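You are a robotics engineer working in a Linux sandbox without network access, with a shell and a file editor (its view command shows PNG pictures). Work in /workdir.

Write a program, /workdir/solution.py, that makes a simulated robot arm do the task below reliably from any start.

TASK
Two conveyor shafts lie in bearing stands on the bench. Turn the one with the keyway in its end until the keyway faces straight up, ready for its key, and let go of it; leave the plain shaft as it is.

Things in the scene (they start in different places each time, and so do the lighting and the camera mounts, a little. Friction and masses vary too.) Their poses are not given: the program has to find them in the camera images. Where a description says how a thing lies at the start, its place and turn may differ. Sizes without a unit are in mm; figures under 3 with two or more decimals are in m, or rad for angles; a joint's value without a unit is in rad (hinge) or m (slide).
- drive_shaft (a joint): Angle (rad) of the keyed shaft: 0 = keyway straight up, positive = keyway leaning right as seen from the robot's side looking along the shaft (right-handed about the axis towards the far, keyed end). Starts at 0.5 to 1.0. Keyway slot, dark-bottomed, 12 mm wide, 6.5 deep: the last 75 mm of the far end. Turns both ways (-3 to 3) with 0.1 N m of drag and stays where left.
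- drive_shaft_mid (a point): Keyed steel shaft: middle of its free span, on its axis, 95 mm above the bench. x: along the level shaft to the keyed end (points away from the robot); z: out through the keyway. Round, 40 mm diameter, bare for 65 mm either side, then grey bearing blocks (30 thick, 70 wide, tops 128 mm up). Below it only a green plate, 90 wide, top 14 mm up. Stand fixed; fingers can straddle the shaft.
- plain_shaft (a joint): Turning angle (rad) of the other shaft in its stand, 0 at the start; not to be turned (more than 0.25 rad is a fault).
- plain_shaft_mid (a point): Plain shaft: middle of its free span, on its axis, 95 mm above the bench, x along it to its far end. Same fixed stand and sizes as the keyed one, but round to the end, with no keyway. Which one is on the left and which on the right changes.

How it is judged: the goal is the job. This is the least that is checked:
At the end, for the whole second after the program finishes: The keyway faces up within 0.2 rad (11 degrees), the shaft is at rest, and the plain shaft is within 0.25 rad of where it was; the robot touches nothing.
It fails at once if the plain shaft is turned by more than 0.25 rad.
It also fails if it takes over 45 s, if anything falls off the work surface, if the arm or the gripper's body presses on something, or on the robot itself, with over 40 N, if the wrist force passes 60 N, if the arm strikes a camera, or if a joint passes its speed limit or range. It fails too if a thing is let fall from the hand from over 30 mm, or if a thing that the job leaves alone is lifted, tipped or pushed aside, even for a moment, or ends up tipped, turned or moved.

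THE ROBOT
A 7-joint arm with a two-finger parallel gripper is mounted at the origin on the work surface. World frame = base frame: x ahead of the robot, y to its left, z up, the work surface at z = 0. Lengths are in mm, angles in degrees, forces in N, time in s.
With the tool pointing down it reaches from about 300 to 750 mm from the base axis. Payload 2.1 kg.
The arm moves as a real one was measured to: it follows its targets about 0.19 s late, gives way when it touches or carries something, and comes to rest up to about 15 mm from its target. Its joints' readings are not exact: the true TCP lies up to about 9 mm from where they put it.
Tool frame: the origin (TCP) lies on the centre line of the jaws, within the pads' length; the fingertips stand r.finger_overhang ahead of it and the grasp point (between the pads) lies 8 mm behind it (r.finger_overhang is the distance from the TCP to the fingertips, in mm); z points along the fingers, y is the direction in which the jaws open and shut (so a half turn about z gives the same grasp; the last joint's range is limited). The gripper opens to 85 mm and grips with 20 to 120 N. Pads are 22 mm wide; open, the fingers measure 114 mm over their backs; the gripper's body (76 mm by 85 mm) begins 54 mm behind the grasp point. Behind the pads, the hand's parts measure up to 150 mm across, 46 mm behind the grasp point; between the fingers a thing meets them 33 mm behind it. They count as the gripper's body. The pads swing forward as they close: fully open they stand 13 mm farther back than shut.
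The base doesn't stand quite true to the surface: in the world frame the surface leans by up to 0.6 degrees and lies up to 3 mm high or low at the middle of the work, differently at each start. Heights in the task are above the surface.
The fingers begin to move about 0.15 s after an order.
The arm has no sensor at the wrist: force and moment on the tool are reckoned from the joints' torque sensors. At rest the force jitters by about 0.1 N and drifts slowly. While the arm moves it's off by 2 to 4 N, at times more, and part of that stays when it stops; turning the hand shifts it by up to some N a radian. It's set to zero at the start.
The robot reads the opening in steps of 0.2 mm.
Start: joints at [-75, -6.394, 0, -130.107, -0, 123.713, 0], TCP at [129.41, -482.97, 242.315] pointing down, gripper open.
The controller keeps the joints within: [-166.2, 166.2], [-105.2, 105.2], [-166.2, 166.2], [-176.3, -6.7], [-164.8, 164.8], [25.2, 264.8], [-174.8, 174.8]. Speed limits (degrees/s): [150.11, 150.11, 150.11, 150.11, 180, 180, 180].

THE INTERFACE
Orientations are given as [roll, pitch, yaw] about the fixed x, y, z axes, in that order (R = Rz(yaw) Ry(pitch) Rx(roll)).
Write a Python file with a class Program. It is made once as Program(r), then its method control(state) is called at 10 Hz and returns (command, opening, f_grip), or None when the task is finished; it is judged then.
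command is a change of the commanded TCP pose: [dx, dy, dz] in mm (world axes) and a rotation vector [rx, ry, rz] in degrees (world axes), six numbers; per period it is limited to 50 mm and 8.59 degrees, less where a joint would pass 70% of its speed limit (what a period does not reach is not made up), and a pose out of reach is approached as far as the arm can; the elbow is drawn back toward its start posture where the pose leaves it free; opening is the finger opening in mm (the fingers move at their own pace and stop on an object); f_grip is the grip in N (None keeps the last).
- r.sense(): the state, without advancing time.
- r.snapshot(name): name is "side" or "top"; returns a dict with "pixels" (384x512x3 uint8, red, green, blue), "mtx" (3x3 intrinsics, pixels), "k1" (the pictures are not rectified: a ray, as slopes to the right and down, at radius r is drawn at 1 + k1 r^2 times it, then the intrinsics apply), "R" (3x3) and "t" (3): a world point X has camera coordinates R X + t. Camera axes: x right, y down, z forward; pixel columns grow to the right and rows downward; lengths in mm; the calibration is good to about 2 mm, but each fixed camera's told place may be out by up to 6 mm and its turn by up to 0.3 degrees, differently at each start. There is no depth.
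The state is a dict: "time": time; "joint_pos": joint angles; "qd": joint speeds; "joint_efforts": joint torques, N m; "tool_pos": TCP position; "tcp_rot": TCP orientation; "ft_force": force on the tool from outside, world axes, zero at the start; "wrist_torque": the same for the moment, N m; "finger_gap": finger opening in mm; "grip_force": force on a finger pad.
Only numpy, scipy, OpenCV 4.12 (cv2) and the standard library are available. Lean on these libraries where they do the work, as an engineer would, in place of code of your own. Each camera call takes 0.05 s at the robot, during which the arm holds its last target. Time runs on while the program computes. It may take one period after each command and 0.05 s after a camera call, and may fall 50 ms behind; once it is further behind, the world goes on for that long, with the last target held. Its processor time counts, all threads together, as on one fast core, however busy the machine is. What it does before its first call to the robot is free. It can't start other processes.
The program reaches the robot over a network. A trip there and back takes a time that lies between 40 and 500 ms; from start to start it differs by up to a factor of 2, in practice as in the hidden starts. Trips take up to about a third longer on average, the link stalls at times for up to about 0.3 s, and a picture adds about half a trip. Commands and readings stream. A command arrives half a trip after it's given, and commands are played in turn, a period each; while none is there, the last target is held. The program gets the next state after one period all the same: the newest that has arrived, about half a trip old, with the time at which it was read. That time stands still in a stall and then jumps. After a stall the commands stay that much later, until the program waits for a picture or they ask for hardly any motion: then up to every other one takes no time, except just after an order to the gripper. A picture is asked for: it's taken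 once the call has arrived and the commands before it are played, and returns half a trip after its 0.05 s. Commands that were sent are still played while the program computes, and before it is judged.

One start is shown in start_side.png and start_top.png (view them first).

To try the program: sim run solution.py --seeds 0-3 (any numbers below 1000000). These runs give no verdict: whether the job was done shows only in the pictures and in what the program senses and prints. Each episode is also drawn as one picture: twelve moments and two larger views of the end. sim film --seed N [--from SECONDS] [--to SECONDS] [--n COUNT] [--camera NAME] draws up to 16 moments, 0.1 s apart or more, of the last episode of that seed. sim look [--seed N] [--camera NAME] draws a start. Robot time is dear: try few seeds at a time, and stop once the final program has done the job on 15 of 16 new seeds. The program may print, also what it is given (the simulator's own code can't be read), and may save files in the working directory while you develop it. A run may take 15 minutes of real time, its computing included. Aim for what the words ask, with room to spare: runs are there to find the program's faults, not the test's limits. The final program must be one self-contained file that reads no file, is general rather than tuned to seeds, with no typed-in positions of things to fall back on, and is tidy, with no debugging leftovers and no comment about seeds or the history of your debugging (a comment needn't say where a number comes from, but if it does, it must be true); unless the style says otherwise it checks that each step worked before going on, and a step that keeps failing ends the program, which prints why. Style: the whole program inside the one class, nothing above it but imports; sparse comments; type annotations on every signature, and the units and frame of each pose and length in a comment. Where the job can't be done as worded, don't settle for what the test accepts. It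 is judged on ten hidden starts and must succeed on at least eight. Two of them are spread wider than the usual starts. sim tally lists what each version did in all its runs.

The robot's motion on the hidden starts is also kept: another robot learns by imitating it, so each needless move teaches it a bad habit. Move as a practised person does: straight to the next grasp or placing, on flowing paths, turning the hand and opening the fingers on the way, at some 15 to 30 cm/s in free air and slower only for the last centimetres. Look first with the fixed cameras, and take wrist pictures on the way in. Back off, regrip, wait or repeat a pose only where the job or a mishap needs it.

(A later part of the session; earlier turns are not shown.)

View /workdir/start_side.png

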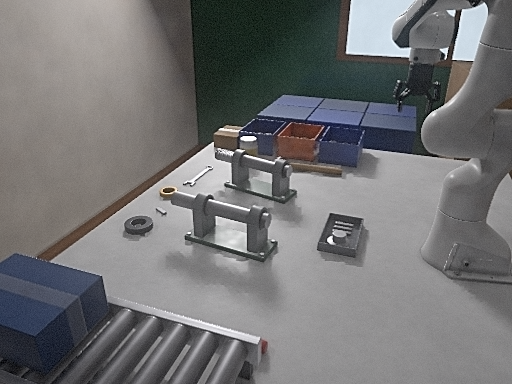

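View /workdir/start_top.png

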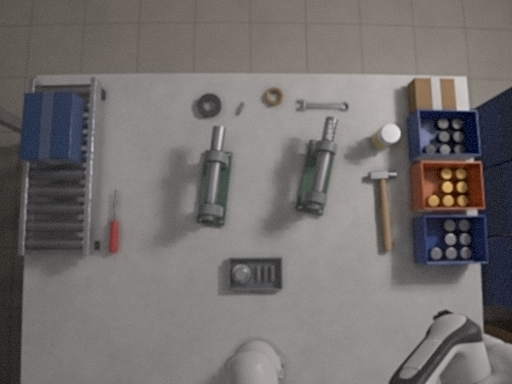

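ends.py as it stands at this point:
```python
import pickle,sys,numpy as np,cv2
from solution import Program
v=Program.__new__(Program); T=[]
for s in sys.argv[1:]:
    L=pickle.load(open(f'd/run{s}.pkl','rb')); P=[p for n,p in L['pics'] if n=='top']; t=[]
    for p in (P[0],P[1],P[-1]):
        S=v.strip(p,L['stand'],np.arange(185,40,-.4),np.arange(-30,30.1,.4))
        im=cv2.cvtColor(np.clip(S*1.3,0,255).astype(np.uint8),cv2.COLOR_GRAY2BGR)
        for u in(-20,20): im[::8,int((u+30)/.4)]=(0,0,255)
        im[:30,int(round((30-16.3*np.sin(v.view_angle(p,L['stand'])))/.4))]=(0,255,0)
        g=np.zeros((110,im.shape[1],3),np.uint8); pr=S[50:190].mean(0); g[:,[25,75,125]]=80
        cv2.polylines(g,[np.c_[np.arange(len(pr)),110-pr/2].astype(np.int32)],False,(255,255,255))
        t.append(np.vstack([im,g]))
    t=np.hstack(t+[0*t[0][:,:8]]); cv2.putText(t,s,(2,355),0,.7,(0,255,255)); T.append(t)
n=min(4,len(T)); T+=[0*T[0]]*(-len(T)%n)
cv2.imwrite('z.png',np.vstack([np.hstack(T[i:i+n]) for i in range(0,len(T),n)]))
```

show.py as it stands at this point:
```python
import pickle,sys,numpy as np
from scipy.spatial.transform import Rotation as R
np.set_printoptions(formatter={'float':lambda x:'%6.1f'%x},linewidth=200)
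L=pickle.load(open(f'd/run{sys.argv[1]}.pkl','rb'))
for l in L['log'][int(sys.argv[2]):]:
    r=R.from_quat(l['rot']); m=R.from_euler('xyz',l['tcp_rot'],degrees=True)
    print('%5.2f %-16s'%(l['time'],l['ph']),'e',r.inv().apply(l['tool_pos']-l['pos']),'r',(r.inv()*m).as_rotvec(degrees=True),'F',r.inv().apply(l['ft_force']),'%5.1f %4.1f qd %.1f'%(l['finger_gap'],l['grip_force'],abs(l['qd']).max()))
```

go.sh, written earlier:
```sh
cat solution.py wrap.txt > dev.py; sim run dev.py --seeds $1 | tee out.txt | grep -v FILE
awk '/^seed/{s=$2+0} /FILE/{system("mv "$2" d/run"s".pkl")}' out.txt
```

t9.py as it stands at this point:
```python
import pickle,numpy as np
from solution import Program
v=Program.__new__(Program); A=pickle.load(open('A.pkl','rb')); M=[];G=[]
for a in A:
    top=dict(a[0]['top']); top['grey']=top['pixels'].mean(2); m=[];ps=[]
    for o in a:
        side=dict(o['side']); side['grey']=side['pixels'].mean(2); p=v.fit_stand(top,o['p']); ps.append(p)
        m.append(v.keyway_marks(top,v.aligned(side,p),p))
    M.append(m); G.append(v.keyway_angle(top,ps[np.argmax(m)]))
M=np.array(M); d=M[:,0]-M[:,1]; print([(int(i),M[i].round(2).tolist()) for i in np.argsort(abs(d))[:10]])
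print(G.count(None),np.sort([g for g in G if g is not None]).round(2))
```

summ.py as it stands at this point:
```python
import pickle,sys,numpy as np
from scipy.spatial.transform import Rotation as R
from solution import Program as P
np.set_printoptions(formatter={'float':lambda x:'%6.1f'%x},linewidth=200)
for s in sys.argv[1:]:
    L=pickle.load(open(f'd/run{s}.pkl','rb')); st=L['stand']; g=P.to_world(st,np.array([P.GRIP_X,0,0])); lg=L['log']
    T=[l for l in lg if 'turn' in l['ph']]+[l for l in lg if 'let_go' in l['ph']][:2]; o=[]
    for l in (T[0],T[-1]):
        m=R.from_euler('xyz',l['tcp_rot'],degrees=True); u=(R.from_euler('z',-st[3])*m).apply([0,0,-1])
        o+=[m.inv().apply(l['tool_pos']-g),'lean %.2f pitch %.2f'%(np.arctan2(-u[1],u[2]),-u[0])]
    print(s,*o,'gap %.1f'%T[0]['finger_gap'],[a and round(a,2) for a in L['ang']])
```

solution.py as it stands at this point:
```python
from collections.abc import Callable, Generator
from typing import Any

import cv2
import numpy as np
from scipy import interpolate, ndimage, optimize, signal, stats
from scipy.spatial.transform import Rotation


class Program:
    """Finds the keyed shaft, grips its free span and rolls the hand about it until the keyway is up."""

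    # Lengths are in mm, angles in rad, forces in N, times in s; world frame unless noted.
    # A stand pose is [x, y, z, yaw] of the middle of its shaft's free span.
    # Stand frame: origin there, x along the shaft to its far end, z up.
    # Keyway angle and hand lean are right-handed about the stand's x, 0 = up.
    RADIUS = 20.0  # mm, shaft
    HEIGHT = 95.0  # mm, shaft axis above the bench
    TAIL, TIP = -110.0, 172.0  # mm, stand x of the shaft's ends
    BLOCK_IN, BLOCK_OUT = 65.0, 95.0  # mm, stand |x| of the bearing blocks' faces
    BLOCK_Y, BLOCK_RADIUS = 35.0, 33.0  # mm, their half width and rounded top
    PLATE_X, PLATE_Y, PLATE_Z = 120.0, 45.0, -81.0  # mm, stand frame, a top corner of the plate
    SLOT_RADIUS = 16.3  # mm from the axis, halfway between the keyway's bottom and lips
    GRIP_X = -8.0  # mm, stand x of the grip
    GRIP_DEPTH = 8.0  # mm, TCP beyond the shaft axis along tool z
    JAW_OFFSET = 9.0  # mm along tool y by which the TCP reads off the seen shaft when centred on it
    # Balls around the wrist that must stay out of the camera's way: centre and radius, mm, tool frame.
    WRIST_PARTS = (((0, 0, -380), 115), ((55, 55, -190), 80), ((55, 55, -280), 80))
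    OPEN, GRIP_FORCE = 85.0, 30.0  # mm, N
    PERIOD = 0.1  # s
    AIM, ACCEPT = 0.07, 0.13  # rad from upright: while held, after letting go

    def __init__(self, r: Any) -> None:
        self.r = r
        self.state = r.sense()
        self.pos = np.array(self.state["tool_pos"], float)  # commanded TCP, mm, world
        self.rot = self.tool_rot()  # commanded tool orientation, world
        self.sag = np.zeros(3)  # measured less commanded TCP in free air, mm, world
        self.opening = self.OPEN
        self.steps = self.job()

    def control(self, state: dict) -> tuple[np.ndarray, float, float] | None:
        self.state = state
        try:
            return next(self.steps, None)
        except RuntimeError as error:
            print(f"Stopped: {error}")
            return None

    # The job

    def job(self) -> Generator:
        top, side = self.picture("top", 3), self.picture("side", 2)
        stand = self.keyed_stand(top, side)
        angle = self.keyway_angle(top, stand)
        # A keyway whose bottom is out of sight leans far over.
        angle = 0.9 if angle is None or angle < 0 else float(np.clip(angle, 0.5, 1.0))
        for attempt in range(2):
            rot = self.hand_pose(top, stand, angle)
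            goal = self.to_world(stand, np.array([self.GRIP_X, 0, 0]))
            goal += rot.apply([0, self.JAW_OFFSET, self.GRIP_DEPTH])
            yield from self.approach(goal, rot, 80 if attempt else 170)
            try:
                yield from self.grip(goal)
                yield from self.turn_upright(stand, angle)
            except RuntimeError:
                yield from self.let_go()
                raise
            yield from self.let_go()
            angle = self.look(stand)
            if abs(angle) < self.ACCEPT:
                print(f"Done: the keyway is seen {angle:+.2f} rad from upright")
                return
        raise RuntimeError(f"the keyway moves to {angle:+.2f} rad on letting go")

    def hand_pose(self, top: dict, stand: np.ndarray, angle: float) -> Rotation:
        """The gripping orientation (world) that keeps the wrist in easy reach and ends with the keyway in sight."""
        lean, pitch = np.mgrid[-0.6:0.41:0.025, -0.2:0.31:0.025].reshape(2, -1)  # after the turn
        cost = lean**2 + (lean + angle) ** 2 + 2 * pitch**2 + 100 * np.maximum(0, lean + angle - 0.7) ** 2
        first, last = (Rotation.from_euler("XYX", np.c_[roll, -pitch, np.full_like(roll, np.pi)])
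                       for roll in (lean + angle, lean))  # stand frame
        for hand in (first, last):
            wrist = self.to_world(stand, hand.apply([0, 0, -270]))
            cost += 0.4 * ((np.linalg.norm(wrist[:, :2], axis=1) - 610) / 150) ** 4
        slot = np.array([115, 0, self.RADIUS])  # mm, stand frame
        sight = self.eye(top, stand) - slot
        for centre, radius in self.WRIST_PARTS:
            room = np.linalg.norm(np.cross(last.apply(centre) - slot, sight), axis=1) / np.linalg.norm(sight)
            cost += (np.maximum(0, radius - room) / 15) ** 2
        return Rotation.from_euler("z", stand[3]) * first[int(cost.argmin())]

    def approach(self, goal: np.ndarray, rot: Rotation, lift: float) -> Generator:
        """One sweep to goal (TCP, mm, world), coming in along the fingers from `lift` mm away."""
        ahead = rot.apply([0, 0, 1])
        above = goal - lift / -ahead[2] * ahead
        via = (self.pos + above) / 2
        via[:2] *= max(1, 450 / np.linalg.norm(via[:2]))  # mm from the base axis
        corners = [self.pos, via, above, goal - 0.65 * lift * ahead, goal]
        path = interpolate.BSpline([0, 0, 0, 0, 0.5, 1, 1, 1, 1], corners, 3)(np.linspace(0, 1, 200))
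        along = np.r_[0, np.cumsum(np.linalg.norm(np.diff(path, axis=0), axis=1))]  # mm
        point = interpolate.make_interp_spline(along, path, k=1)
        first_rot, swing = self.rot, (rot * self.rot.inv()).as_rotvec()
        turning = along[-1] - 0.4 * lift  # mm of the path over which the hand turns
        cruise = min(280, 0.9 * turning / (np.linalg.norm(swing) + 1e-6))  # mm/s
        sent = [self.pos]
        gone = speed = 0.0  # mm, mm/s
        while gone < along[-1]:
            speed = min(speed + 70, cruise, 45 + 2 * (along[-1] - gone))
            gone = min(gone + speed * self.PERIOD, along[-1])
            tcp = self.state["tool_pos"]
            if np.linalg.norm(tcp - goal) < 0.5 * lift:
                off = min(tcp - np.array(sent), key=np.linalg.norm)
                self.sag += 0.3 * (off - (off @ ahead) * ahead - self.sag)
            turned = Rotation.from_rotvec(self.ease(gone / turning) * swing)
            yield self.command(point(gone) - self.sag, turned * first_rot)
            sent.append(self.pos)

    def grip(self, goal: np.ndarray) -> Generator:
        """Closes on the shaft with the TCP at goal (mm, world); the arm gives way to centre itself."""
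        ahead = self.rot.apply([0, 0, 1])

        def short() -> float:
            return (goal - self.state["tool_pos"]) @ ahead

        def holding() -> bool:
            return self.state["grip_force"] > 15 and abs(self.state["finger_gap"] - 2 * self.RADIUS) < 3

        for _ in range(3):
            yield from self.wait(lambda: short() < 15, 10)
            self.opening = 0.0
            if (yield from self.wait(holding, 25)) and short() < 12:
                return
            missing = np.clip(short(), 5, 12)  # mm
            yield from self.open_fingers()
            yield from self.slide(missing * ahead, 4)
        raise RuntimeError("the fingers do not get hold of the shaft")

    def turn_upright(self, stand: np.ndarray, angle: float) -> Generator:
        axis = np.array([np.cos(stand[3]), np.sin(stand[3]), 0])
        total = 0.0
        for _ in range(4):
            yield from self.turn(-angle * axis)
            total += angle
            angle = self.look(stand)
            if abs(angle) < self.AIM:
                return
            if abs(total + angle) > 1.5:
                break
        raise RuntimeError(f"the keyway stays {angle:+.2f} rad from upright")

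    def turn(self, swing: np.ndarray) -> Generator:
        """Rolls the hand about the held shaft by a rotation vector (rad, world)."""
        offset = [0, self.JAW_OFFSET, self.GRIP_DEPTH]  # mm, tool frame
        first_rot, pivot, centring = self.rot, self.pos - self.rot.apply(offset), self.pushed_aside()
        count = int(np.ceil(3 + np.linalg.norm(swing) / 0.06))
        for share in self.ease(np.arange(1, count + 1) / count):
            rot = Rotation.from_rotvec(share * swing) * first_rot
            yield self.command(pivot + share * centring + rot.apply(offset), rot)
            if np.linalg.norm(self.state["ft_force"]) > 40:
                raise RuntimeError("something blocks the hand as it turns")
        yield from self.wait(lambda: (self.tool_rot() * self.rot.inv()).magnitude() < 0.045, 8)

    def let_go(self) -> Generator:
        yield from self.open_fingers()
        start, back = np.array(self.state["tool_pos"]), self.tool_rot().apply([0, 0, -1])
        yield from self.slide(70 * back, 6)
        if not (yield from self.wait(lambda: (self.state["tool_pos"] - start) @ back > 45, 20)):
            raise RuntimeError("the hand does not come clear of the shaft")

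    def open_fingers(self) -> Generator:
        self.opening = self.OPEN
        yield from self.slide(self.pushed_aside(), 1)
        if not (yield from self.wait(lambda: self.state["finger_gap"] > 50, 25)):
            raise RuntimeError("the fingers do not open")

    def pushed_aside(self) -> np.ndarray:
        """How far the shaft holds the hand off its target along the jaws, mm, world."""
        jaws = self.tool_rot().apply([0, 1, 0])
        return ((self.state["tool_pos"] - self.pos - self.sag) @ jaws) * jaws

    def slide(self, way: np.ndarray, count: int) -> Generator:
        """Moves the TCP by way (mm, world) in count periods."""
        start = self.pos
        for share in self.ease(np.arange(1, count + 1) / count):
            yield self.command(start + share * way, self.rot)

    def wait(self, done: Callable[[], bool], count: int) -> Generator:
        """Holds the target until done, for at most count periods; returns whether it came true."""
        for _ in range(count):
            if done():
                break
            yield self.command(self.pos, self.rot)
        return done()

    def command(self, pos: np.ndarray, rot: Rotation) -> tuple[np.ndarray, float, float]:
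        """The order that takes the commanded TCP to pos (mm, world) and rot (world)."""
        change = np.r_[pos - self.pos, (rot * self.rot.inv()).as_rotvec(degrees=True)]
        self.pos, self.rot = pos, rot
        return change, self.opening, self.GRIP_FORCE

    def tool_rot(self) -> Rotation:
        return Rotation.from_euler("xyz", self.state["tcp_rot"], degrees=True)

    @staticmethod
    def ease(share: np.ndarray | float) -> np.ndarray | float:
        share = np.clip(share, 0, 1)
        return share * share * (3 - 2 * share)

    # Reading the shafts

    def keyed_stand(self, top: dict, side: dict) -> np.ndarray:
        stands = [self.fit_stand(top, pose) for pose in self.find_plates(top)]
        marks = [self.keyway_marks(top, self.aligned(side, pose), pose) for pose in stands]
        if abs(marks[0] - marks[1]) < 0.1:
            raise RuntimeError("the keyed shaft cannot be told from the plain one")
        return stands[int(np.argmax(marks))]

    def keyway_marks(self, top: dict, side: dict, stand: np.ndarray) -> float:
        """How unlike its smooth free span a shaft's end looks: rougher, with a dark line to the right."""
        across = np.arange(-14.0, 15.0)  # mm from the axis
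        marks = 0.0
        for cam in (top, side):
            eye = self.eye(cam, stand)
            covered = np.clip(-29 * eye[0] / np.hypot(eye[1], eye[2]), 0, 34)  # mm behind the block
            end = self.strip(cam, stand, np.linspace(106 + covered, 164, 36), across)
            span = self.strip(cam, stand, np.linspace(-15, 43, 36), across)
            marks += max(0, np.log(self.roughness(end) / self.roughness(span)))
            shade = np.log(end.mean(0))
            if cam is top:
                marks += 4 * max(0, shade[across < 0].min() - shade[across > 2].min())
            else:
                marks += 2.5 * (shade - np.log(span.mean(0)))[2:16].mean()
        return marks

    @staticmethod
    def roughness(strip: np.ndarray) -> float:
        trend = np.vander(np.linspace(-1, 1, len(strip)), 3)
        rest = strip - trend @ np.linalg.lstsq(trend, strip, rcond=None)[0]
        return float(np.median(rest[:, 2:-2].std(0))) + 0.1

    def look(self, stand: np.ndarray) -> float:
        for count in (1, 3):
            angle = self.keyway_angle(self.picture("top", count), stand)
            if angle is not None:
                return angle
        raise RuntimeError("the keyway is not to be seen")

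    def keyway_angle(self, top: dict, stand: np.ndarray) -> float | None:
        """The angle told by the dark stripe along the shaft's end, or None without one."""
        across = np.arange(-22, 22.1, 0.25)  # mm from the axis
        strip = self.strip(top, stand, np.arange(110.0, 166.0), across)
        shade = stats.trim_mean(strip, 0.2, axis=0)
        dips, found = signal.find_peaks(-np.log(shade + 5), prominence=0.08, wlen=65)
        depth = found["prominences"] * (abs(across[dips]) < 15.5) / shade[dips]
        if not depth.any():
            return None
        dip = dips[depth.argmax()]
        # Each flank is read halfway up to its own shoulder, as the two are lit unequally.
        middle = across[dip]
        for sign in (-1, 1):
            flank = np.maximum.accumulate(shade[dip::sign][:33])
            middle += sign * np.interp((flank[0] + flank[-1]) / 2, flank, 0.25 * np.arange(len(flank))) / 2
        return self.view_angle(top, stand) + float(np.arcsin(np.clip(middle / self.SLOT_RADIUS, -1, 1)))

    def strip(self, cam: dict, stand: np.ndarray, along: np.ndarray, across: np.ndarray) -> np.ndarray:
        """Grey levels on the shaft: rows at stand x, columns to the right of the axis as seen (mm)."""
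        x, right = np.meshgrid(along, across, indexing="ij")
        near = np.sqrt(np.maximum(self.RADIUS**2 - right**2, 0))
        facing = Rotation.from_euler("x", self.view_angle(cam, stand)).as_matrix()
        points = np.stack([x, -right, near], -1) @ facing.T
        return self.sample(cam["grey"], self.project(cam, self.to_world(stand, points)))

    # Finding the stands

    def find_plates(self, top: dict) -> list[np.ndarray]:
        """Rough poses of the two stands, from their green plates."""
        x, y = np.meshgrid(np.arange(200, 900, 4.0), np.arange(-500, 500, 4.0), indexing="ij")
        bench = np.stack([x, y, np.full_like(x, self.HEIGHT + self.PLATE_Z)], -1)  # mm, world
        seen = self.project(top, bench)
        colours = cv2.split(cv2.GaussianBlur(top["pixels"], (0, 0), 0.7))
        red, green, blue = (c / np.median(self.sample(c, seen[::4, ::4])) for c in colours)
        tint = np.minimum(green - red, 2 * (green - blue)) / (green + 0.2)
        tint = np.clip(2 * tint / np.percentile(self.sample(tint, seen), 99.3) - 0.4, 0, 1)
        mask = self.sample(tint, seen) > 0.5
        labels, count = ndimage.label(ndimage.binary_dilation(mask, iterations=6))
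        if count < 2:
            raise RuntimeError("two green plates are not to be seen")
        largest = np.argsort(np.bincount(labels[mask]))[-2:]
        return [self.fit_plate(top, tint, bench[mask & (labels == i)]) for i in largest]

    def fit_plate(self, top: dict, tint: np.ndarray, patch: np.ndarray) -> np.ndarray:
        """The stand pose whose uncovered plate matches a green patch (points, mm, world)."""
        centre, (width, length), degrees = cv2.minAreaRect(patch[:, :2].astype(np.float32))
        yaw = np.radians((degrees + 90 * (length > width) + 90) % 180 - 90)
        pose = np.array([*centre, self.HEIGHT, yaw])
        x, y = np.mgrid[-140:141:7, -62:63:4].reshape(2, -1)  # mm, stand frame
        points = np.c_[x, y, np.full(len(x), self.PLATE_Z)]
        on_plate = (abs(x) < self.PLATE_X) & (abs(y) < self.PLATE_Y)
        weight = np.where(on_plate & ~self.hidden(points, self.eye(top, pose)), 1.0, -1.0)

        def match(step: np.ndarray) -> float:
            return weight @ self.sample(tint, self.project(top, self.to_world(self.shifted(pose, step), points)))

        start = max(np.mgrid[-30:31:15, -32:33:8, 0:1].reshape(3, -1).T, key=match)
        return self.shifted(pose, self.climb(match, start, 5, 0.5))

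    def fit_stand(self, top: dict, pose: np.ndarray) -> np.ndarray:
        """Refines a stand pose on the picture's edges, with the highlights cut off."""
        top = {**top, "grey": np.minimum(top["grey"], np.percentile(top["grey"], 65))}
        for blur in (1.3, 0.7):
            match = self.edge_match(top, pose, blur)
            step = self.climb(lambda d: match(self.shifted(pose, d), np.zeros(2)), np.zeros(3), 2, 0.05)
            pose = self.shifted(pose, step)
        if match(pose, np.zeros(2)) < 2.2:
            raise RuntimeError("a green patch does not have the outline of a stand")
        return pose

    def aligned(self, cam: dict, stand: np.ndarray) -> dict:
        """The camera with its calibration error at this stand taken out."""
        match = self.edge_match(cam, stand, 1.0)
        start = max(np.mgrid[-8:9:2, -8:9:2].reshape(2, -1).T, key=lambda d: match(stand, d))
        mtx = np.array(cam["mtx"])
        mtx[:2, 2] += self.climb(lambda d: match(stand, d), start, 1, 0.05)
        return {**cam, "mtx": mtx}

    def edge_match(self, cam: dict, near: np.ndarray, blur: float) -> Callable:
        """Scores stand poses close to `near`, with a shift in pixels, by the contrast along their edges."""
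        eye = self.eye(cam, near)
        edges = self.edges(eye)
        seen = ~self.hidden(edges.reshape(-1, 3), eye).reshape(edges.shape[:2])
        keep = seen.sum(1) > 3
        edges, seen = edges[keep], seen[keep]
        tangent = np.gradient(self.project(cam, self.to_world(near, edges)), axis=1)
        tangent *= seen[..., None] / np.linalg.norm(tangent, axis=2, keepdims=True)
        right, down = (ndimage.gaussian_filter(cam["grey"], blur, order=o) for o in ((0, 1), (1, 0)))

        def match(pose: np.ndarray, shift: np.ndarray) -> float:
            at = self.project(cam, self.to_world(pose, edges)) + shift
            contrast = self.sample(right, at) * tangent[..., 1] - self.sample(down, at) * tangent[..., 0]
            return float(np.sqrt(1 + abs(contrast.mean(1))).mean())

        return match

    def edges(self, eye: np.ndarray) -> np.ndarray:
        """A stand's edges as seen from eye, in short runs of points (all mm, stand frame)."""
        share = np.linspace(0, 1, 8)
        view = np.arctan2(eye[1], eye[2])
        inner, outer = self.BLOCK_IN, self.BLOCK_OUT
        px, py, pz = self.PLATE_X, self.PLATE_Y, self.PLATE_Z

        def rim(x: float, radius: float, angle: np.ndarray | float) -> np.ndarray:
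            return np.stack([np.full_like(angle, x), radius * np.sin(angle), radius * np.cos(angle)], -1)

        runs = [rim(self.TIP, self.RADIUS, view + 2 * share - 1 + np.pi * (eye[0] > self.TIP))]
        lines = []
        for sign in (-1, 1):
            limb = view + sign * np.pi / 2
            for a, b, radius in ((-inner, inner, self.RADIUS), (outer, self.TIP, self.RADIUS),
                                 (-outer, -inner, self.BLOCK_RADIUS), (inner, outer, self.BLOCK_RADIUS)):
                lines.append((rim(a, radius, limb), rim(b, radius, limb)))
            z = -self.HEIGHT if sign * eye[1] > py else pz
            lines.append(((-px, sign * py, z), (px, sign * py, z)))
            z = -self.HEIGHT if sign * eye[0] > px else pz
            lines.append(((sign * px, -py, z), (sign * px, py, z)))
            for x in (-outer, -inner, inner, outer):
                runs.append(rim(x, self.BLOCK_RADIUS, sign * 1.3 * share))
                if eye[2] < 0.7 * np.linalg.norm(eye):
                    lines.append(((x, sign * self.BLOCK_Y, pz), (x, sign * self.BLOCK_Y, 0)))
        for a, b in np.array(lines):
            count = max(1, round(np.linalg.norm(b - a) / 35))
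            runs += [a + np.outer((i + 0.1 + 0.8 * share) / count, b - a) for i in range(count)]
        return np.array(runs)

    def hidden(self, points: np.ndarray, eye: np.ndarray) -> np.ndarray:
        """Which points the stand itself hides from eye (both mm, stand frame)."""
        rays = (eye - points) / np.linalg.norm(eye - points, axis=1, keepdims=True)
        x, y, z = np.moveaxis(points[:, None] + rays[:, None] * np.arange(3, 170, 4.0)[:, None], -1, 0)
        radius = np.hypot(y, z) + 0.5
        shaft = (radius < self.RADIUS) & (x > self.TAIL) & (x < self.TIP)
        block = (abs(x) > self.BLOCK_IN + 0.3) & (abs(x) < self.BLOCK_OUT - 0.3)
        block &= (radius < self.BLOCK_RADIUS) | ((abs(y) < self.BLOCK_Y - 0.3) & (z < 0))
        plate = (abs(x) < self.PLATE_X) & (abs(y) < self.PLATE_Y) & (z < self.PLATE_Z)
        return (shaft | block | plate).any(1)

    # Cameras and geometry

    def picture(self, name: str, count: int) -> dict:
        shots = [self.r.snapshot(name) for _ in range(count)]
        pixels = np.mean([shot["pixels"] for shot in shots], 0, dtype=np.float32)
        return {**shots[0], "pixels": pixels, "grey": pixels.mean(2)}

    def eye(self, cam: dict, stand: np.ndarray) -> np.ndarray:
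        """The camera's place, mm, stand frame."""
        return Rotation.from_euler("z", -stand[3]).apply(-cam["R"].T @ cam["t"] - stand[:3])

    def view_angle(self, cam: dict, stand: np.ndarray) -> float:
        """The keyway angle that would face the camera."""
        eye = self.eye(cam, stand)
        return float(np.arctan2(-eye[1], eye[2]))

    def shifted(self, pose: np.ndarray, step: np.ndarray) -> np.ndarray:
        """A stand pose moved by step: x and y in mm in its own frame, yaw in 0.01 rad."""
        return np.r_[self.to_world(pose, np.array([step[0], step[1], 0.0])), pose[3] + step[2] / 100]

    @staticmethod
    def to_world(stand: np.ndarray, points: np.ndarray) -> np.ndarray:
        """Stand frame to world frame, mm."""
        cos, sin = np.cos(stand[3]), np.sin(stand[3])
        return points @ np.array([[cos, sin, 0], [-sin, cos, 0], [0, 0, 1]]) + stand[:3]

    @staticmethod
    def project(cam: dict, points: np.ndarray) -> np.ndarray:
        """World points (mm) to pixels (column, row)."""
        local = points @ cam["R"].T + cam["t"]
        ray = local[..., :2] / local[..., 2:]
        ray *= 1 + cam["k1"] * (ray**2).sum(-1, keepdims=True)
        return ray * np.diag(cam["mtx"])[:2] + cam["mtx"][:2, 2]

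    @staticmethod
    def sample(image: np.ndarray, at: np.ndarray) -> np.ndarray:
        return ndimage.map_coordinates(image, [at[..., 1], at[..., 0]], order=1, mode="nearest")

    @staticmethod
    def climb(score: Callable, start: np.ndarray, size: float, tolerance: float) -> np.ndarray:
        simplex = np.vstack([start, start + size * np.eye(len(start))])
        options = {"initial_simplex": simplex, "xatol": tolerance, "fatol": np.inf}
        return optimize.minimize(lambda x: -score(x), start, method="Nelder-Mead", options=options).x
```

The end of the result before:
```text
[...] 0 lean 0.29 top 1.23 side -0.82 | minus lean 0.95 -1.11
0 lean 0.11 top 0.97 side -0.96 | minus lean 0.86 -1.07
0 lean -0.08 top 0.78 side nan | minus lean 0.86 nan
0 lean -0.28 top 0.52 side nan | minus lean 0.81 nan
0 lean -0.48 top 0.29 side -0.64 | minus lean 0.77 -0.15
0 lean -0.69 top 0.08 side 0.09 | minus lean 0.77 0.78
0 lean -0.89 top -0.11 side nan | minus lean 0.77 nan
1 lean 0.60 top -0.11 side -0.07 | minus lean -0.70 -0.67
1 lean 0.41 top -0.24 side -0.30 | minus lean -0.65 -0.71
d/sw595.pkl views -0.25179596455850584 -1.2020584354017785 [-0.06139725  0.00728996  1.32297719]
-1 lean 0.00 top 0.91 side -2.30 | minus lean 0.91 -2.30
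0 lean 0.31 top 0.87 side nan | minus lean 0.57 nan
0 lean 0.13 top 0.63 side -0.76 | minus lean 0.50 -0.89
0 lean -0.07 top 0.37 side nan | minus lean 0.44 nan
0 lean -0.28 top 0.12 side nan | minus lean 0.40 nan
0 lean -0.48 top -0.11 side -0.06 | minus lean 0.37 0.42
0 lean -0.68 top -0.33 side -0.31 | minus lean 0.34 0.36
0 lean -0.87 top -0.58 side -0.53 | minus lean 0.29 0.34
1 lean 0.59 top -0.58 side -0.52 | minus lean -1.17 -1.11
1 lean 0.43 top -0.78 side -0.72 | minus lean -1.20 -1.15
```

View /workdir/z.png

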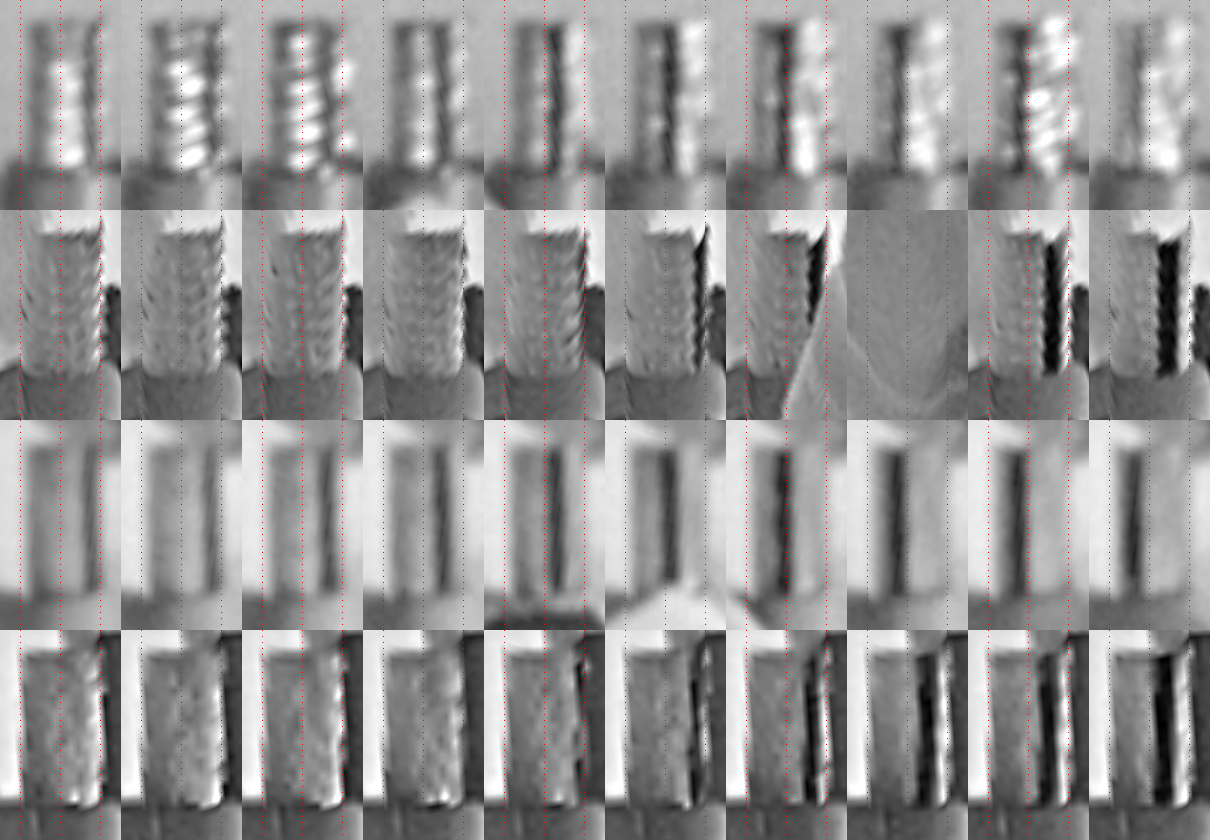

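```bash
cd /workdir; python3 - <<'E'
s=open('solution.py').read()
s=s.replace("SLOT_RADIUS = 16.3  # mm from the axis, halfway between the keyway's bottom and lips","SLOT_RADIUS = 18.5  # mm from the axis at which the keyway's dark stripe appears")
s=s.replace('''        angle = self.keyway_angle(top, stand)
''','''        angle = self.keyway_angle(top, stand, 0.25, 1.3)
''').replace("0.9 if angle is None or angle < 0 else float(np.clip(angle, 0.5, 1.0))","0.95 if angle is None else min(angle, 1.05)")
s=s.replace('count), stand)','count), stand, -0.65, 0.65)')
s=s.replace('''stand: np.ndarray) -> float | None:
        """The angle told by the dark stripe along the shaft's end, or None without one."""
''','''stand: np.ndarray, low: float, high: float) -> float | None:
        """The angle of the dark stripe on the shaft's end; None if there is none from low to high."""

        def angle_at(right: np.ndarray | float) -> np.ndarray | float:
            return self.view_angle(top, stand) + np.arcsin(np.clip(right / self.SLOT_RADIUS, -1, 1))

''')
s=s.replace('''        depth = found["prominences"] * (abs(across[dips]) < 15.5) / shade[dips]
''','''        angles = angle_at(across[dips])
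        depth = found["prominences"] / (shade[dips] + 5) * (angles > low) * (angles < high)
''')
s=s.replace("return self.view_angle(top, stand) + float(np.arcsin(np.clip(middle / self.SLOT_RADIUS, -1, 1)))","return float(angle_at(middle))")
a=s.index("            for a, b, radius in ((-inner");b=s.index("            z = -self.HEIGHT if sign * eye[1]")
s=s[:a]+"            lines += [(rim(a, radius, limb), rim(b, radius, limb)) for a, b, radius in rounds]\n"+s[b:]
s=s.replace('''        lines = []
''','''        from_side = eye[2] < 0.7 * np.linalg.norm(eye)
        rounds = [(outer, self.TIP, self.RADIUS)]
        if from_side:  # from above, these hardly stand out against the plate
            rounds += [(-inner, inner, self.RADIUS), (-outer, -inner, self.BLOCK_RADIUS),
                       (inner, outer, self.BLOCK_RADIUS)]
        lines = []
''').replace("if eye[2] < 0.7 * np.linalg.norm(eye):","if from_side:")
open('solution.py','w').write(s)
w=open('wrap.txt').read()
w=w.replace("            f='d/r","            self.picture('side',2)\n            f='d/r")
open('wrap.txt','w').write(w)
E
sed -i 's/ps\[np.argmax(m)\]))/ps[np.argmax(m)],.25,1.3))/' t9.py; python3 t9.py
cat >> summ.py <<'E'
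    from scipy import ndimage
    v=P.__new__(P); tp=[p for n,p in L['pics'] if n=='top']; sp=[p for n,p in L['pics'] if n=='side']; E=[]
    for top in (tp[0],tp[-1]):
        for k in(-1,1):
            u=k*19+np.arange(-5,5,.1); d=k*ndimage.gaussian_filter1d(150*(np.median(v.strip(top,st,np.arange(120,165.),u),0)/150)**2.2,12,order=1); E.append('%.1f(%.0f)'%(u[d.argmax()],d.max()*10))
    a=None
    if len(sp)>1:
        sd=v.aligned(sp[0],st); m=v.edge_match(sd,st,.8); d=v.climb(lambda d:m(v.shifted(st,[0,0,d[2]]),d[:2]),np.zeros(3),1,.02); ss=v.shifted(st,[0,0,d[2]]); sd['mtx'][:2,2]+=d[:2]
        v.SLOT_RADIUS=17.5; a=v.keyway_angle(dict(sp[-1],mtx=sd['mtx']),ss,-.5,.5)
    print('     edges',*E,'side reading',a and round(a,2))
E
sh go.sh 6-11 | grep -v 'angle\|drawn\|printed'; python3 summ.py 0 1 2 3 4 5 6 7 8 9 10 11; python3 ends.py 6 7 8 9 10 11
```

View /workdir/z.png

```text
[(21, [0.77, 0.43]), (92, [0.75, 1.13]), (15, [0.76, 0.35]), (18, [0.05, 0.52]), (53, [0.39, 1.12]), (74, [0.39, 1.21]), (98, [0.38, 1.36]), (12, [2.82, 1.67]), (135, [1.62, 0.45]), (58, [0.26, 1.45])]
8 [0.39 0.48 0.49 0.51 0.51 0.51 0.52 0.52 0.54 0.54 0.55 0.56 0.58 0.58
 0.58 0.59 0.6  0.61 0.61 0.61 0.62 0.62 0.63 0.63 0.63 0.64 0.64 0.64
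 0.64 0.64 0.65 0.66 0.67 0.67 0.68 0.68 0.68 0.69 0.69 0.69 0.7  0.71
 0.71 0.72 0.72 0.73 0.73 0.73 0.73 0.73 0.73 0.73 0.73 0.74 0.74 0.74
 0.74 0.74 0.75 0.75 0.75 0.75 0.76 0.76 0.77 0.77 0.77 0.77 0.78 0.78
 0.79 0.79 0.79 0.79 0.79 0.8  0.8  0.81 0.81 0.81 0.82 0.82 0.82 0.83
 0.83 0.84 0.84 0.84 0.85 0.85 0.85 0.86 0.87 0.87 0.87 0.88 0.89 0.89
 0.89 0.89 0.89 0.9  0.9  0.91 0.91 0.91 0.92 0.93 0.94 0.94 0.95 0.95
 0.98 0.98 0.99 1.   1.   1.01 1.01 1.01 1.03 1.03 1.04 1.06 1.06 1.07
 1.07 1.08 1.09 1.15 1.15 1.21]
seed 6: ran (10.83 s, 0.09 s of it while the program computed)
  peaks (forces smoothed over 0.04 s; joint_speed as a share of its limit): {'wrist_N': 11.75, 'joint_speed': 0.27}
    stand [ 5.446e+02 -8.197e+01  9.500e+01 -1.200e-01] marks 0.55
    stand [5.3483e+02 1.6959e+02 9.5000e+01 3.0000e-01] marks 3.77
    Done: the keyway is seen +0.00 rad from upright
seed 7: ran (10.48 s, 0.08 s of it while the program computed)
  peaks (forces smoothed over 0.04 s; joint_speed as a share of its limit): {'wrist_N': 12.94, 'joint_speed': 0.44}
    stand [4.3378e+02 3.1741e+02 9.5000e+01 1.9000e-01] marks 0.20
    stand [ 5.6270e+02 -2.1224e+02  9.5000e+01 -4.2000e-01] marks 3.35
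    Done: the keyway is seen +0.04 rad from upright
seed 8: ran (11.98 s, 0.08 s of it while the program computed)
  peaks (forces smoothed over 0.04 s; joint_speed as a share of its limit): {'wrist_N': 12.85, 'joint_speed': 0.33}
    stand [ 4.8088e+02  1.5648e+02  9.5000e+01 -1.0000e-02] marks 4.07
    stand [ 5.7754e+02 -1.6177e+02  9.5000e+01  2.5000e-01] marks 0.62
    Done: the keyway is seen +0.02 rad from upright
seed 9: ran (11.27 s, 0.09 s of it while the program computed)
  peaks (forces smoothed over 0.04 s; joint_speed as a share of its limit): {'wrist_N': 11.77, 'joint_speed': 0.23}
    stand [5.0202e+02 2.7975e+02 9.5000e+01 2.6000e-01] marks 0.13
    stand [ 6.4621e+02 -1.9854e+02  9.5000e+01 -2.2000e-01] marks 2.54
    Done: the keyway is seen +0.00 rad from upright
seed 10: ran (12.48 s, 0.09 s of it while the program computed)
  peaks (forces smoothed over 0.04 s; joint_speed as a share of its limit): {'wrist_N': 10.71, 'joint_speed': 0.32}
    stand [ 5.3658e+02  1.2557e+02  9.5000e+01 -1.9000e-01] marks 2.75
    stand [ 4.8758e+02 -3.0657e+02  9.5000e+01 -1.9000e-01] marks 0.57
    Done: the keyway is seen +0.01 rad from upright
seed 11: ran (10.92 s, 0.07 s of it while the program computed)
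  peaks (forces smoothed over 0.04 s; joint_speed as a share of its limit): {'wrist_N': 10.26, 'joint_speed': 0.26}
    stand [417.38 153.91  95.    -0.43] marks 3.69
    stand [ 591.01 -196.     95.     -0.74] marks 0.23
    Done: the keyway is seen +0.06 rad from upright
6 run
0 [  -8.1    9.1    3.1] lean 0.51 pitch 0.14 [  -6.9    9.6   10.9] lean -0.51 pitch 0.14 gap 39.3 [1.29, 0.07, 0.06]
     edges -18.8(13) 19.1(14) -18.8(14) 22.3(2) side reading None
1 [  -4.7   15.7    3.7] lean 0.13 pitch 0.15 [  -2.0   11.5   10.5] lean -0.55 pitch 0.14 gap 39.1 [0.71, -0.02, -0.04]
     edges -18.8(13) 18.1(11) -19.0(4) 20.8(8) side reading None
2 [  -1.0   10.7    7.0] lean 0.44 pitch -0.19 [   3.6    7.1   15.4] lean -0.68 pitch -0.17 gap 39.3 [1.22, 0.16, 0.01, -0.01]
     edges -16.9(11) 18.5(16) -16.8(10) 16.8(11) side reading None
3 [  -0.7    9.6    5.8] lean 0.35 pitch 0.10 [   1.5    4.3    8.1] lean -0.38 pitch 0.11 gap 39.1 [0.92, -0.19, -0.0, 0.0]
     edges -17.7(19) 20.3(20) -17.5(20) 21.2(11) side reading None
4 [  -1.2    6.3    5.5] lean 0.49 pitch 0.01 [   1.2    5.8    8.6] lean -0.45 pitch 0.02 gap 39.1 [0.98, -0.05, -0.04]
     edges -18.1(15) 17.9(15) -18.0(15) 20.1(6) side reading None
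5 [  -2.5   11.0    4.3] lean 0.31 pitch -0.19 [   1.6    1.6    9.1] lean -0.79 pitch -0.18 gap 39.1 [-1.08, 0.24, -0.0, -0.0]
     edges -19.3(15) 20.3(20) -18.5(15) 20.4(18) side reading None
6 [  -0.6    5.2    8.4] lean 0.04 pitch 0.04 [   0.3    4.5   10.4] lean -0.55 pitch 0.05 gap 39.1 [0.61, 0.0, 0.0]
     edges -19.8(11) 15.4(7) -20.1(12) 23.9(-0) side reading 0.15
7 [   1.3    7.2    6.5] lean 0.24 pitch 0.28 [   1.4    4.0    9.3] lean -0.57 pitch 0.29 gap 39.1 [0.84, 0.04, 0.04]
     edges -17.5(19) 17.8(20) -17.4(22) 15.9(1) side reading -0.01
8 [  -1.3    4.9    8.4] lean 0.30 pitch -0.09 [   1.0    1.9   10.0] lean -0.57 pitch -0.07 gap 39.1 [0.9, 0.03, 0.02]
     edges -17.1(11) 17.1(20) -16.8(10) 23.9(-0) side reading -0.1
9 [   0.5   13.2    5.1] lean 0.72 pitch 0.28 [   1.4   11.4   11.6] lean -0.06 pitch 0.27 gap 39.3 [0.71, 0.1, 0.01, 0.0]
     edges -18.6(16) 19.3(17) -18.7(18) 20.9(15) side reading -0.14
10 [  -2.1    7.4    7.3] lean 0.41 pitch -0.09 [   1.1    5.8   12.3] lean -0.66 pitch -0.08 gap 39.3 [1.02, 0.09, 0.01, 0.01]
     edges -18.3(12) 18.4(11) -19.3(10) 23.9(-0) side reading 0.05
11 [  -0.3    1.1    5.8] lean 0.16 pitch -0.18 [   1.4   -3.0    5.0] lean -0.57 pitch -0.17 gap 39.1 [0.76, 0.07, 0.06]
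     edges -20.5(14) 16.2(15) -20.5(17) 23.9(-0) side reading None
```

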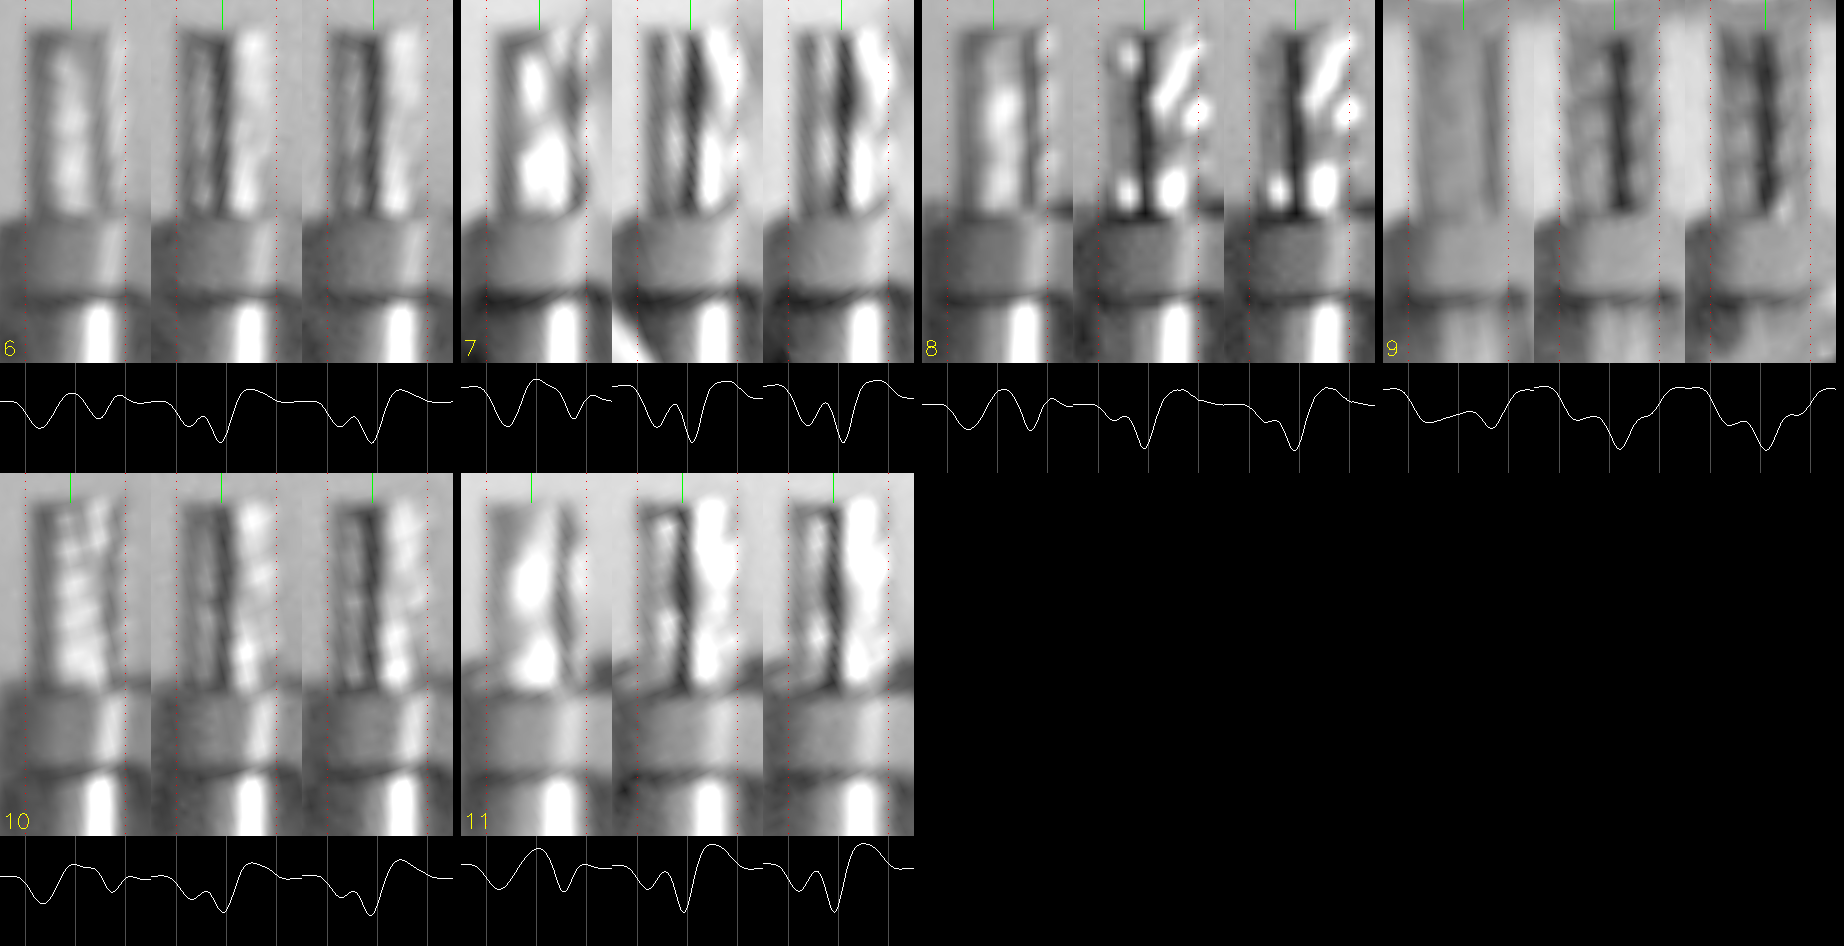

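```bash
cd /workdir; cat > t14.py <<'E'
import pickle,numpy as np,glob
from solution import Program
from scipy import ndimage,stats
v=Program.__new__(Program)
def rep(name,top,st,truth):
    u=np.arange(-26,26.01,.1); lin=dict(top,grey=150*(top['grey']/150)**2.2)
    sh=stats.trim_mean(v.strip(lin,st,np.arange(114,166.),u),.2,axis=0); d=ndimage.gaussian_filter1d(sh,12,order=1)*10
    def e(k,a,b):
        m=(u>a)&(u<b); i=(k*d[m]).argmax(); return u[m][i],(k*d[m]).max()
    a=v.keyway_angle(top,st,-.65,.65); al=v.keyway_angle(lin,st,-.65,.65); c=18.5*np.sin(a-v.view_angle(top,st))
    l,r,sl,sr=e(-1,-24,-15),e(1,15,24),e(-1,c-8,c),e(1,c,c+8)
    print('%6s side %5.2f | gam %5.2f lin %5.2f | L %5.1f(%2.0f) R %5.1f(%2.0f) slot %5.1f %5.1f | gam+L %5.2f lin+L %5.2f'%(name,truth,a,al,*l,*r,sl[0]-c,sr[0]-c,a-(l[0]+18.5)/18.5,al-(l[0]+19.3)/18.5))
for f,tr in(('d/sw496.pkl',{5:.19,6:-.01,7:-.17,8:-.17}),('d/sw595.pkl',{3:.22,4:.01,5:-.19})):
    st,D=pickle.load(open(f,'rb'))
    for i,t in tr.items(): rep(f[4:7],D[i][2],st,t)
for s,t in((0,np.nan),(1,np.nan),(4,np.nan),(5,np.nan),(6,.15),(7,-.01),(8,-.1),(9,-.14),(10,.05),(11,np.nan)):
    L=pickle.load(open(f'd/run{s}.pkl','rb')); rep(s,[p for n,p in L['pics'] if n=='top'][-1],L['stand'],t)
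E
python3 t14.py; python3 show.py 9 22 | cut -c1-130
```

```text
   496 side  0.19 | gam  0.27 lin  0.28 | L -16.5(10) R  15.4(-1) slot  -4.1   5.0 | gam+L  0.16 lin+L  0.13
   496 side -0.01 | gam  0.09 lin  0.10 | L -17.1(11) R  17.7(-0) slot  -3.9   4.6 | gam+L  0.01 lin+L -0.02
   496 side -0.17 | gam -0.08 lin -0.07 | L -17.1( 8) R  15.0( 0) slot  -3.5   4.1 | gam+L -0.16 lin+L -0.19
   496 side -0.17 | gam -0.08 lin -0.07 | L -17.0( 9) R  17.8( 3) slot  -3.8   4.3 | gam+L -0.16 lin+L -0.19
   595 side  0.22 | gam  0.28 lin  0.29 | L -17.5(22) R  15.0(19) slot  -4.8   4.9 | gam+L  0.23 lin+L  0.19
   595 side  0.01 | gam  0.08 lin  0.08 | L -17.7(21) R  21.4(11) slot  -4.7   4.6 | gam+L  0.03 lin+L -0.01
   595 side -0.19 | gam -0.13 lin -0.13 | L -17.7(19) R  21.8(12) slot  -4.7   4.8 | gam+L -0.17 lin+L -0.21
     0 side   nan | gam  0.10 lin  0.10 | L -18.4(14) R  23.0( 2) slot  -4.3   4.6 | gam+L  0.09 lin+L  0.05
     1 side   nan | gam -0.07 lin -0.08 | L -17.9( 2) R  21.1( 8) slot  -5.9   5.4 | gam+L -0.11 lin+L -0.15
     4 side   nan | gam -0.02 lin -0.01 | L -17.8(15) R  21.3( 6) slot  -4.1   4.7 | gam+L -0.06 lin+L -0.09
     5 side   nan | gam -0.03 lin -0.03 | L -18.6(14) R  20.2(18) slot  -5.2   4.6 | gam+L -0.02 lin+L -0.07
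     6 side  0.15 | gam  0.00 lin  0.01 | L -20.1(12) R  23.9(-0) slot  -4.3   5.3 | gam+L  0.09 lin+L  0.05
     7 side -0.01 | gam  0.04 lin  0.05 | L -17.4(22) R  15.0( 2) slot  -3.9   4.4 | gam+L -0.02 lin+L -0.06
     8 side -0.10 | gam  0.02 lin  0.04 | L -16.6( 9) R  23.9(-1) slot  -4.3   5.5 | gam+L -0.08 lin+L -0.11
     9 side -0.14 | gam  0.00 lin  0.00 | L -18.7(18) R  21.0(15) slot  -4.6   4.7 | gam+L  0.02 lin+L -0.03
    10 side  0.05 | gam  0.01 lin  0.02 | L -19.0(10) R  23.9(-2) slot  -4.1   5.1 | gam+L  0.04 lin+L  0.00
    11 side   nan | gam  0.06 lin  0.07 | L -20.5(16) R  23.9( 1) slot  -3.9   4.4 | gam+L  0.17 lin+L  0.14
 3.40 approach         e [ -21.2    4.4 -105.8] r [  -4.7   -0.2    4.9] F [  -0.2   -0.5   -1.2]  85.1  0.0 qd 29.5
 3.49 approach         e [ -17.3    2.0  -97.4] r [  -2.9   -0.7    3.1] F [  -0.4   -0.9   -1.1]  85.1  0.0 qd 28.7
 3.60 approach         e [ -14.2    1.1  -80.9] r [  -1.6   -1.0    1.7] F [  -1.6   -1.3   -1.5]  85.1  0.0 qd 27.0
 3.70 approach         e [ -16.4    1.3  -65.2] r [  -0.9   -1.1    1.0] F [  -0.5    0.9   -0.9]  85.1  0.0 qd 23.4
 3.80 approach         e [ -18.3    1.6  -50.8] r [  -0.6   -1.3    0.6] F [  -0.7    0.6    0.7]  85.1  0.0 qd 18.6
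 3.89 approach         e [ -19.7    1.6  -40.8] r [  -0.5   -1.4    0.5] F [  -0.8   -0.4    0.3]  85.1  0.0 qd 15.4
 4.00 approach         e [ -19.8    1.2  -30.2] r [  -0.5   -1.4    0.4] F [  -1.4   -1.8    1.2]  85.1  0.0 qd 11.8
 4.10 grip/wait        e [ -17.5    0.8  -20.7] r [  -0.5   -1.4    0.2] F [  -1.9    0.6    1.0]  85.1  0.0 qd 10.0
 4.20 grip/wait        e [ -14.7    0.6  -13.6] r [  -0.5   -1.3   -0.0] F [  -2.3   -1.0   -1.4]  85.1  0.0 qd 8.8
 4.29 grip/wait        e [ -12.5    0.5   -8.2] r [  -0.5   -1.3   -0.1] F [  -2.1   -1.6   -1.1]  85.1  0.0 qd 7.5
 4.40 grip/wait        e [ -10.8    0.8   -3.6] r [  -0.4   -1.2   -0.2] F [  -2.7   -1.2   -0.8]  85.1  0.0 qd 4.7
 4.50 grip/wait        e [ -10.0    1.2   -1.8] r [  -0.3   -1.2   -0.2] F [  -2.4   -0.8   -0.4]  83.6  0.0 qd 2.0
 4.60 grip/wait        e [  -9.3    1.5   -1.7] r [  -0.3   -1.1   -0.2] F [  -1.8   -1.3   -1.1]  70.6  0.0 qd 1.0
 4.70 grip/wait        e [  -8.7    1.4   -2.0] r [  -0.3   -1.1   -0.2] F [  -1.5   -0.4   -1.3]  56.1  0.0 qd 0.7
 4.80 grip/wait        e [  -8.4    4.0   -2.7] r [  -0.7   -1.0   -0.2] F [  -4.0    3.9   -1.9]  40.8  2.6 qd 8.4
 4.89 turn_upright/turn e [  -8.4    4.7   -2.9] r [  -0.1   -0.9    0.1] F [  -4.7   -0.9   -0.0]  39.3 33.3 qd 0.4
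 4.99 turn_upright/turn e [  -8.5    4.3   -2.6] r [   1.2   -0.9    0.5] F [  -4.9   -1.2   -3.4]  39.3 33.6 qd 0.2
 5.09 turn_upright/turn e [  -8.6    3.8   -2.1] r [   3.4   -0.9    1.1] F [  -4.8   -1.2   -2.8]  39.3 33.6 qd 0.3
 5.20 turn_upright/turn e [  -8.8    3.1   -1.5] r [   6.2   -0.9    2.0] F [  -4.9   -1.1   -3.1]  39.3 33.6 qd 0.3
 5.29 turn_upright/turn e [  -8.9    2.2   -0.9] r [   9.4   -0.9    2.9] F [  -6.4   -1.3   -4.4]  39.3 33.7 qd 0.3
 5.40 turn_upright/turn e [  -9.0    1.2   -0.3] r [  12.7   -0.9    3.7] F [  -7.6   -2.3   -6.7]  39.3 33.9 qd 5.1
 5.50 turn_upright/turn e [  -9.1    0.3    0.2] r [  15.4   -1.0    4.5] F [  -8.9   -1.0   -8.4]  39.3 34.0 qd 14.7
 5.60 turn_upright/turn e [  -9.1   -0.6    0.5] r [  17.1   -1.0    4.9] F [  -9.6   -2.2   -9.6]  39.3 34.0 qd 22.0
 5.70 turn_upright/turn e [  -8.9   -1.3    0.8] r [  17.9   -1.1    5.1] F [  -8.9   -0.9   -8.1]  39.3 34.1 qd 26.1
 5.79 turn_upright/turn e [  -8.7   -1.9    1.0] r [  18.2   -1.2    5.1] F [  -8.4   -0.2   -9.3]  39.3 34.1 qd 28.4
 5.89 turn_upright/turn e [  -8.5   -2.3    1.0] r [  17.6   -1.3    4.9] F [  -8.5    0.5   -8.7]  39.3 34.0 qd 30.7
 5.99 turn_upright/turn e [  -8.2   -2.6    1.0] r [  16.4   -1.3    4.5] F [  -8.9   -1.2   -9.2]  39.3 34.0 qd 35.0
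 6.10 turn_upright/turn e [  -7.9   -2.7    1.0] r [  14.3   -1.4    3.8] F [  -7.6   -0.9   -9.3]  39.3 34.0 qd 38.4
 6.20 turn_upright/turn e [  -7.6   -2.6    0.8] r [  11.9   -1.4    3.0] F [  -7.6   -1.1   -7.5]  39.3 34.0 qd 39.5
 6.30 turn_upright/turn e [  -7.3   -2.4    0.7] r [   9.1   -1.4    2.1] F [  -8.0    0.4   -7.9]  39.3 34.0 qd 37.9
 6.40 turn_upright/turn/wait e [  -7.1   -2.1    0.5] r [   6.2   -1.4    1.3] F [  -7.4   -0.6   -7.7]  39.3 33.9 qd 33.5
 6.49 turn_upright/turn/wait e [  -6.9   -1.9    0.4] r [   4.0   -1.4    0.6] F [  -5.9   -1.5   -6.9]  39.3 33.9 qd 26.2
 6.60 turn_upright/turn/wait e [  -6.8   -1.8    0.3] r [   2.3   -1.4    0.1] F [  -7.1   -1.7   -7.2]  39.3 33.9 qd 15.5
 6.69 turn_upright/turn e [  -6.7   -1.8    0.3] r [   2.1   -1.4    0.0] F [  -6.5   -1.5   -6.5]  39.3 33.9 qd 7.3
 7.04 turn_upright/turn e [  -6.8   -1.8    0.5] r [   3.0   -1.4    0.3] F [  -6.8   -2.2   -6.5]  39.3 33.9 qd 0.5
 7.15 turn_upright/turn e [  -6.8   -2.0    0.7] r [   4.6   -1.4    0.7] F [  -6.7   -2.1   -6.4]  39.3 33.9 qd 0.4
 7.25 turn_upright/turn e [  -6.9   -2.2    0.9] r [   5.9   -1.4    1.1] F [  -7.2   -2.1   -6.4]  39.3 33.9 qd 5.9
 7.34 turn_upright/turn e [  -6.9   -2.2    0.9] r [   6.0   -1.4    1.1] F [  -6.6   -2.3   -7.0]  39.3 33.9 qd 14.1
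 7.44 turn_upright/turn/wait e [  -6.8   -2.1    0.9] r [   4.9   -1.5    0.8] F [  -7.0   -2.5   -6.8]  39.3 33.8 qd 20.9
 7.55 turn_upright/turn/wait e [  -6.7   -2.0    0.8] r [   3.3   -1.5    0.3] F [  -7.0   -2.3   -7.2]  39.3 33.9 qd 21.6
 7.64 turn_upright/turn/wait e [  -6.6   -1.9    0.7] r [   2.1   -1.5   -0.0] F [  -5.9   -1.0   -4.8]  39.3 33.7 qd 15.3
 7.75 let_go/open_fingers/slide e [  -6.6   -1.5    0.7] r [   1.3   -1.4   -0.3] F [  -5.1   -1.6   -4.4]  39.3 33.6 qd 6.5
 8.08 let_go/open_fingers/wait e [  -6.6   -1.4    0.6] r [   0.9   -1.4   -0.4] F [  -5.6   -2.3   -4.2]  39.3 33.6 qd 0.5
 8.19 let_go/open_fingers/wait e [  -6.6   -1.4    0.6] r [   0.9   -1.4   -0.4] F [  -5.7   -2.3   -4.4]  39.3 33.6 qd 0.2
 8.29 let_go/open_fingers/wait e [  -6.5   -1.4    0.8] r [   0.9   -1.4   -0.4] F [  -2.0   -1.9    0.9]  41.6  0.0 qd 3.8
 8.38 let_go/slide     e [  -5.2   -1.3    5.8] r [   0.8   -1.1   -0.3] F [  -2.4   -1.6    0.0]  54.9  0.0 qd 2.9
 8.49 let_go/slide     e [  -4.5   -1.3   18.5] r [   0.7   -0.9   -0.2] F [  -2.3   -1.0    0.7]  70.4  0.0 qd 1.8
 8.59 let_go/slide     e [  -4.6   -1.5   35.2] r [   0.7   -0.8   -0.2] F [  -2.6   -1.6    0.3]  83.6  0.0 qd 1.4
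 8.69 let_go/slide     e [  -4.9   -1.7   52.1] r [   0.6   -0.8   -0.2] F [  -2.4   -1.7    0.4]  85.1  0.0 qd 1.8
 8.79 let_go/slide     e [  -4.3   -1.7   64.0] r [   0.5   -0.7   -0.2] F [  -2.6   -2.0    1.1]  85.1  0.0 qd 2.8
 8.88 let_go/slide     e [  -0.5   -1.3   63.9] r [   0.4   -0.2   -0.2] F [  -1.1   -2.1    2.4]  85.1  0.0 qd 9.2
 8.99 let_go/wait      e [   5.7   -0.4   51.2] r [   0.3    0.6   -0.3] F [  -1.1   -1.9    2.8]  85.1  0.0 qd 18.1
 9.09 let_go/wait      e [   9.3    0.4   35.1] r [   0.3    0.9   -0.3] F [  -1.6   -1.2    0.6]  85.1  0.0 qd 22.4
 9.19                  e [  11.0    1.0   19.1] r [   0.3    1.0   -0.2] F [  -1.2   -1.1   -0.2]  85.1  0.0 qd 20.0
```

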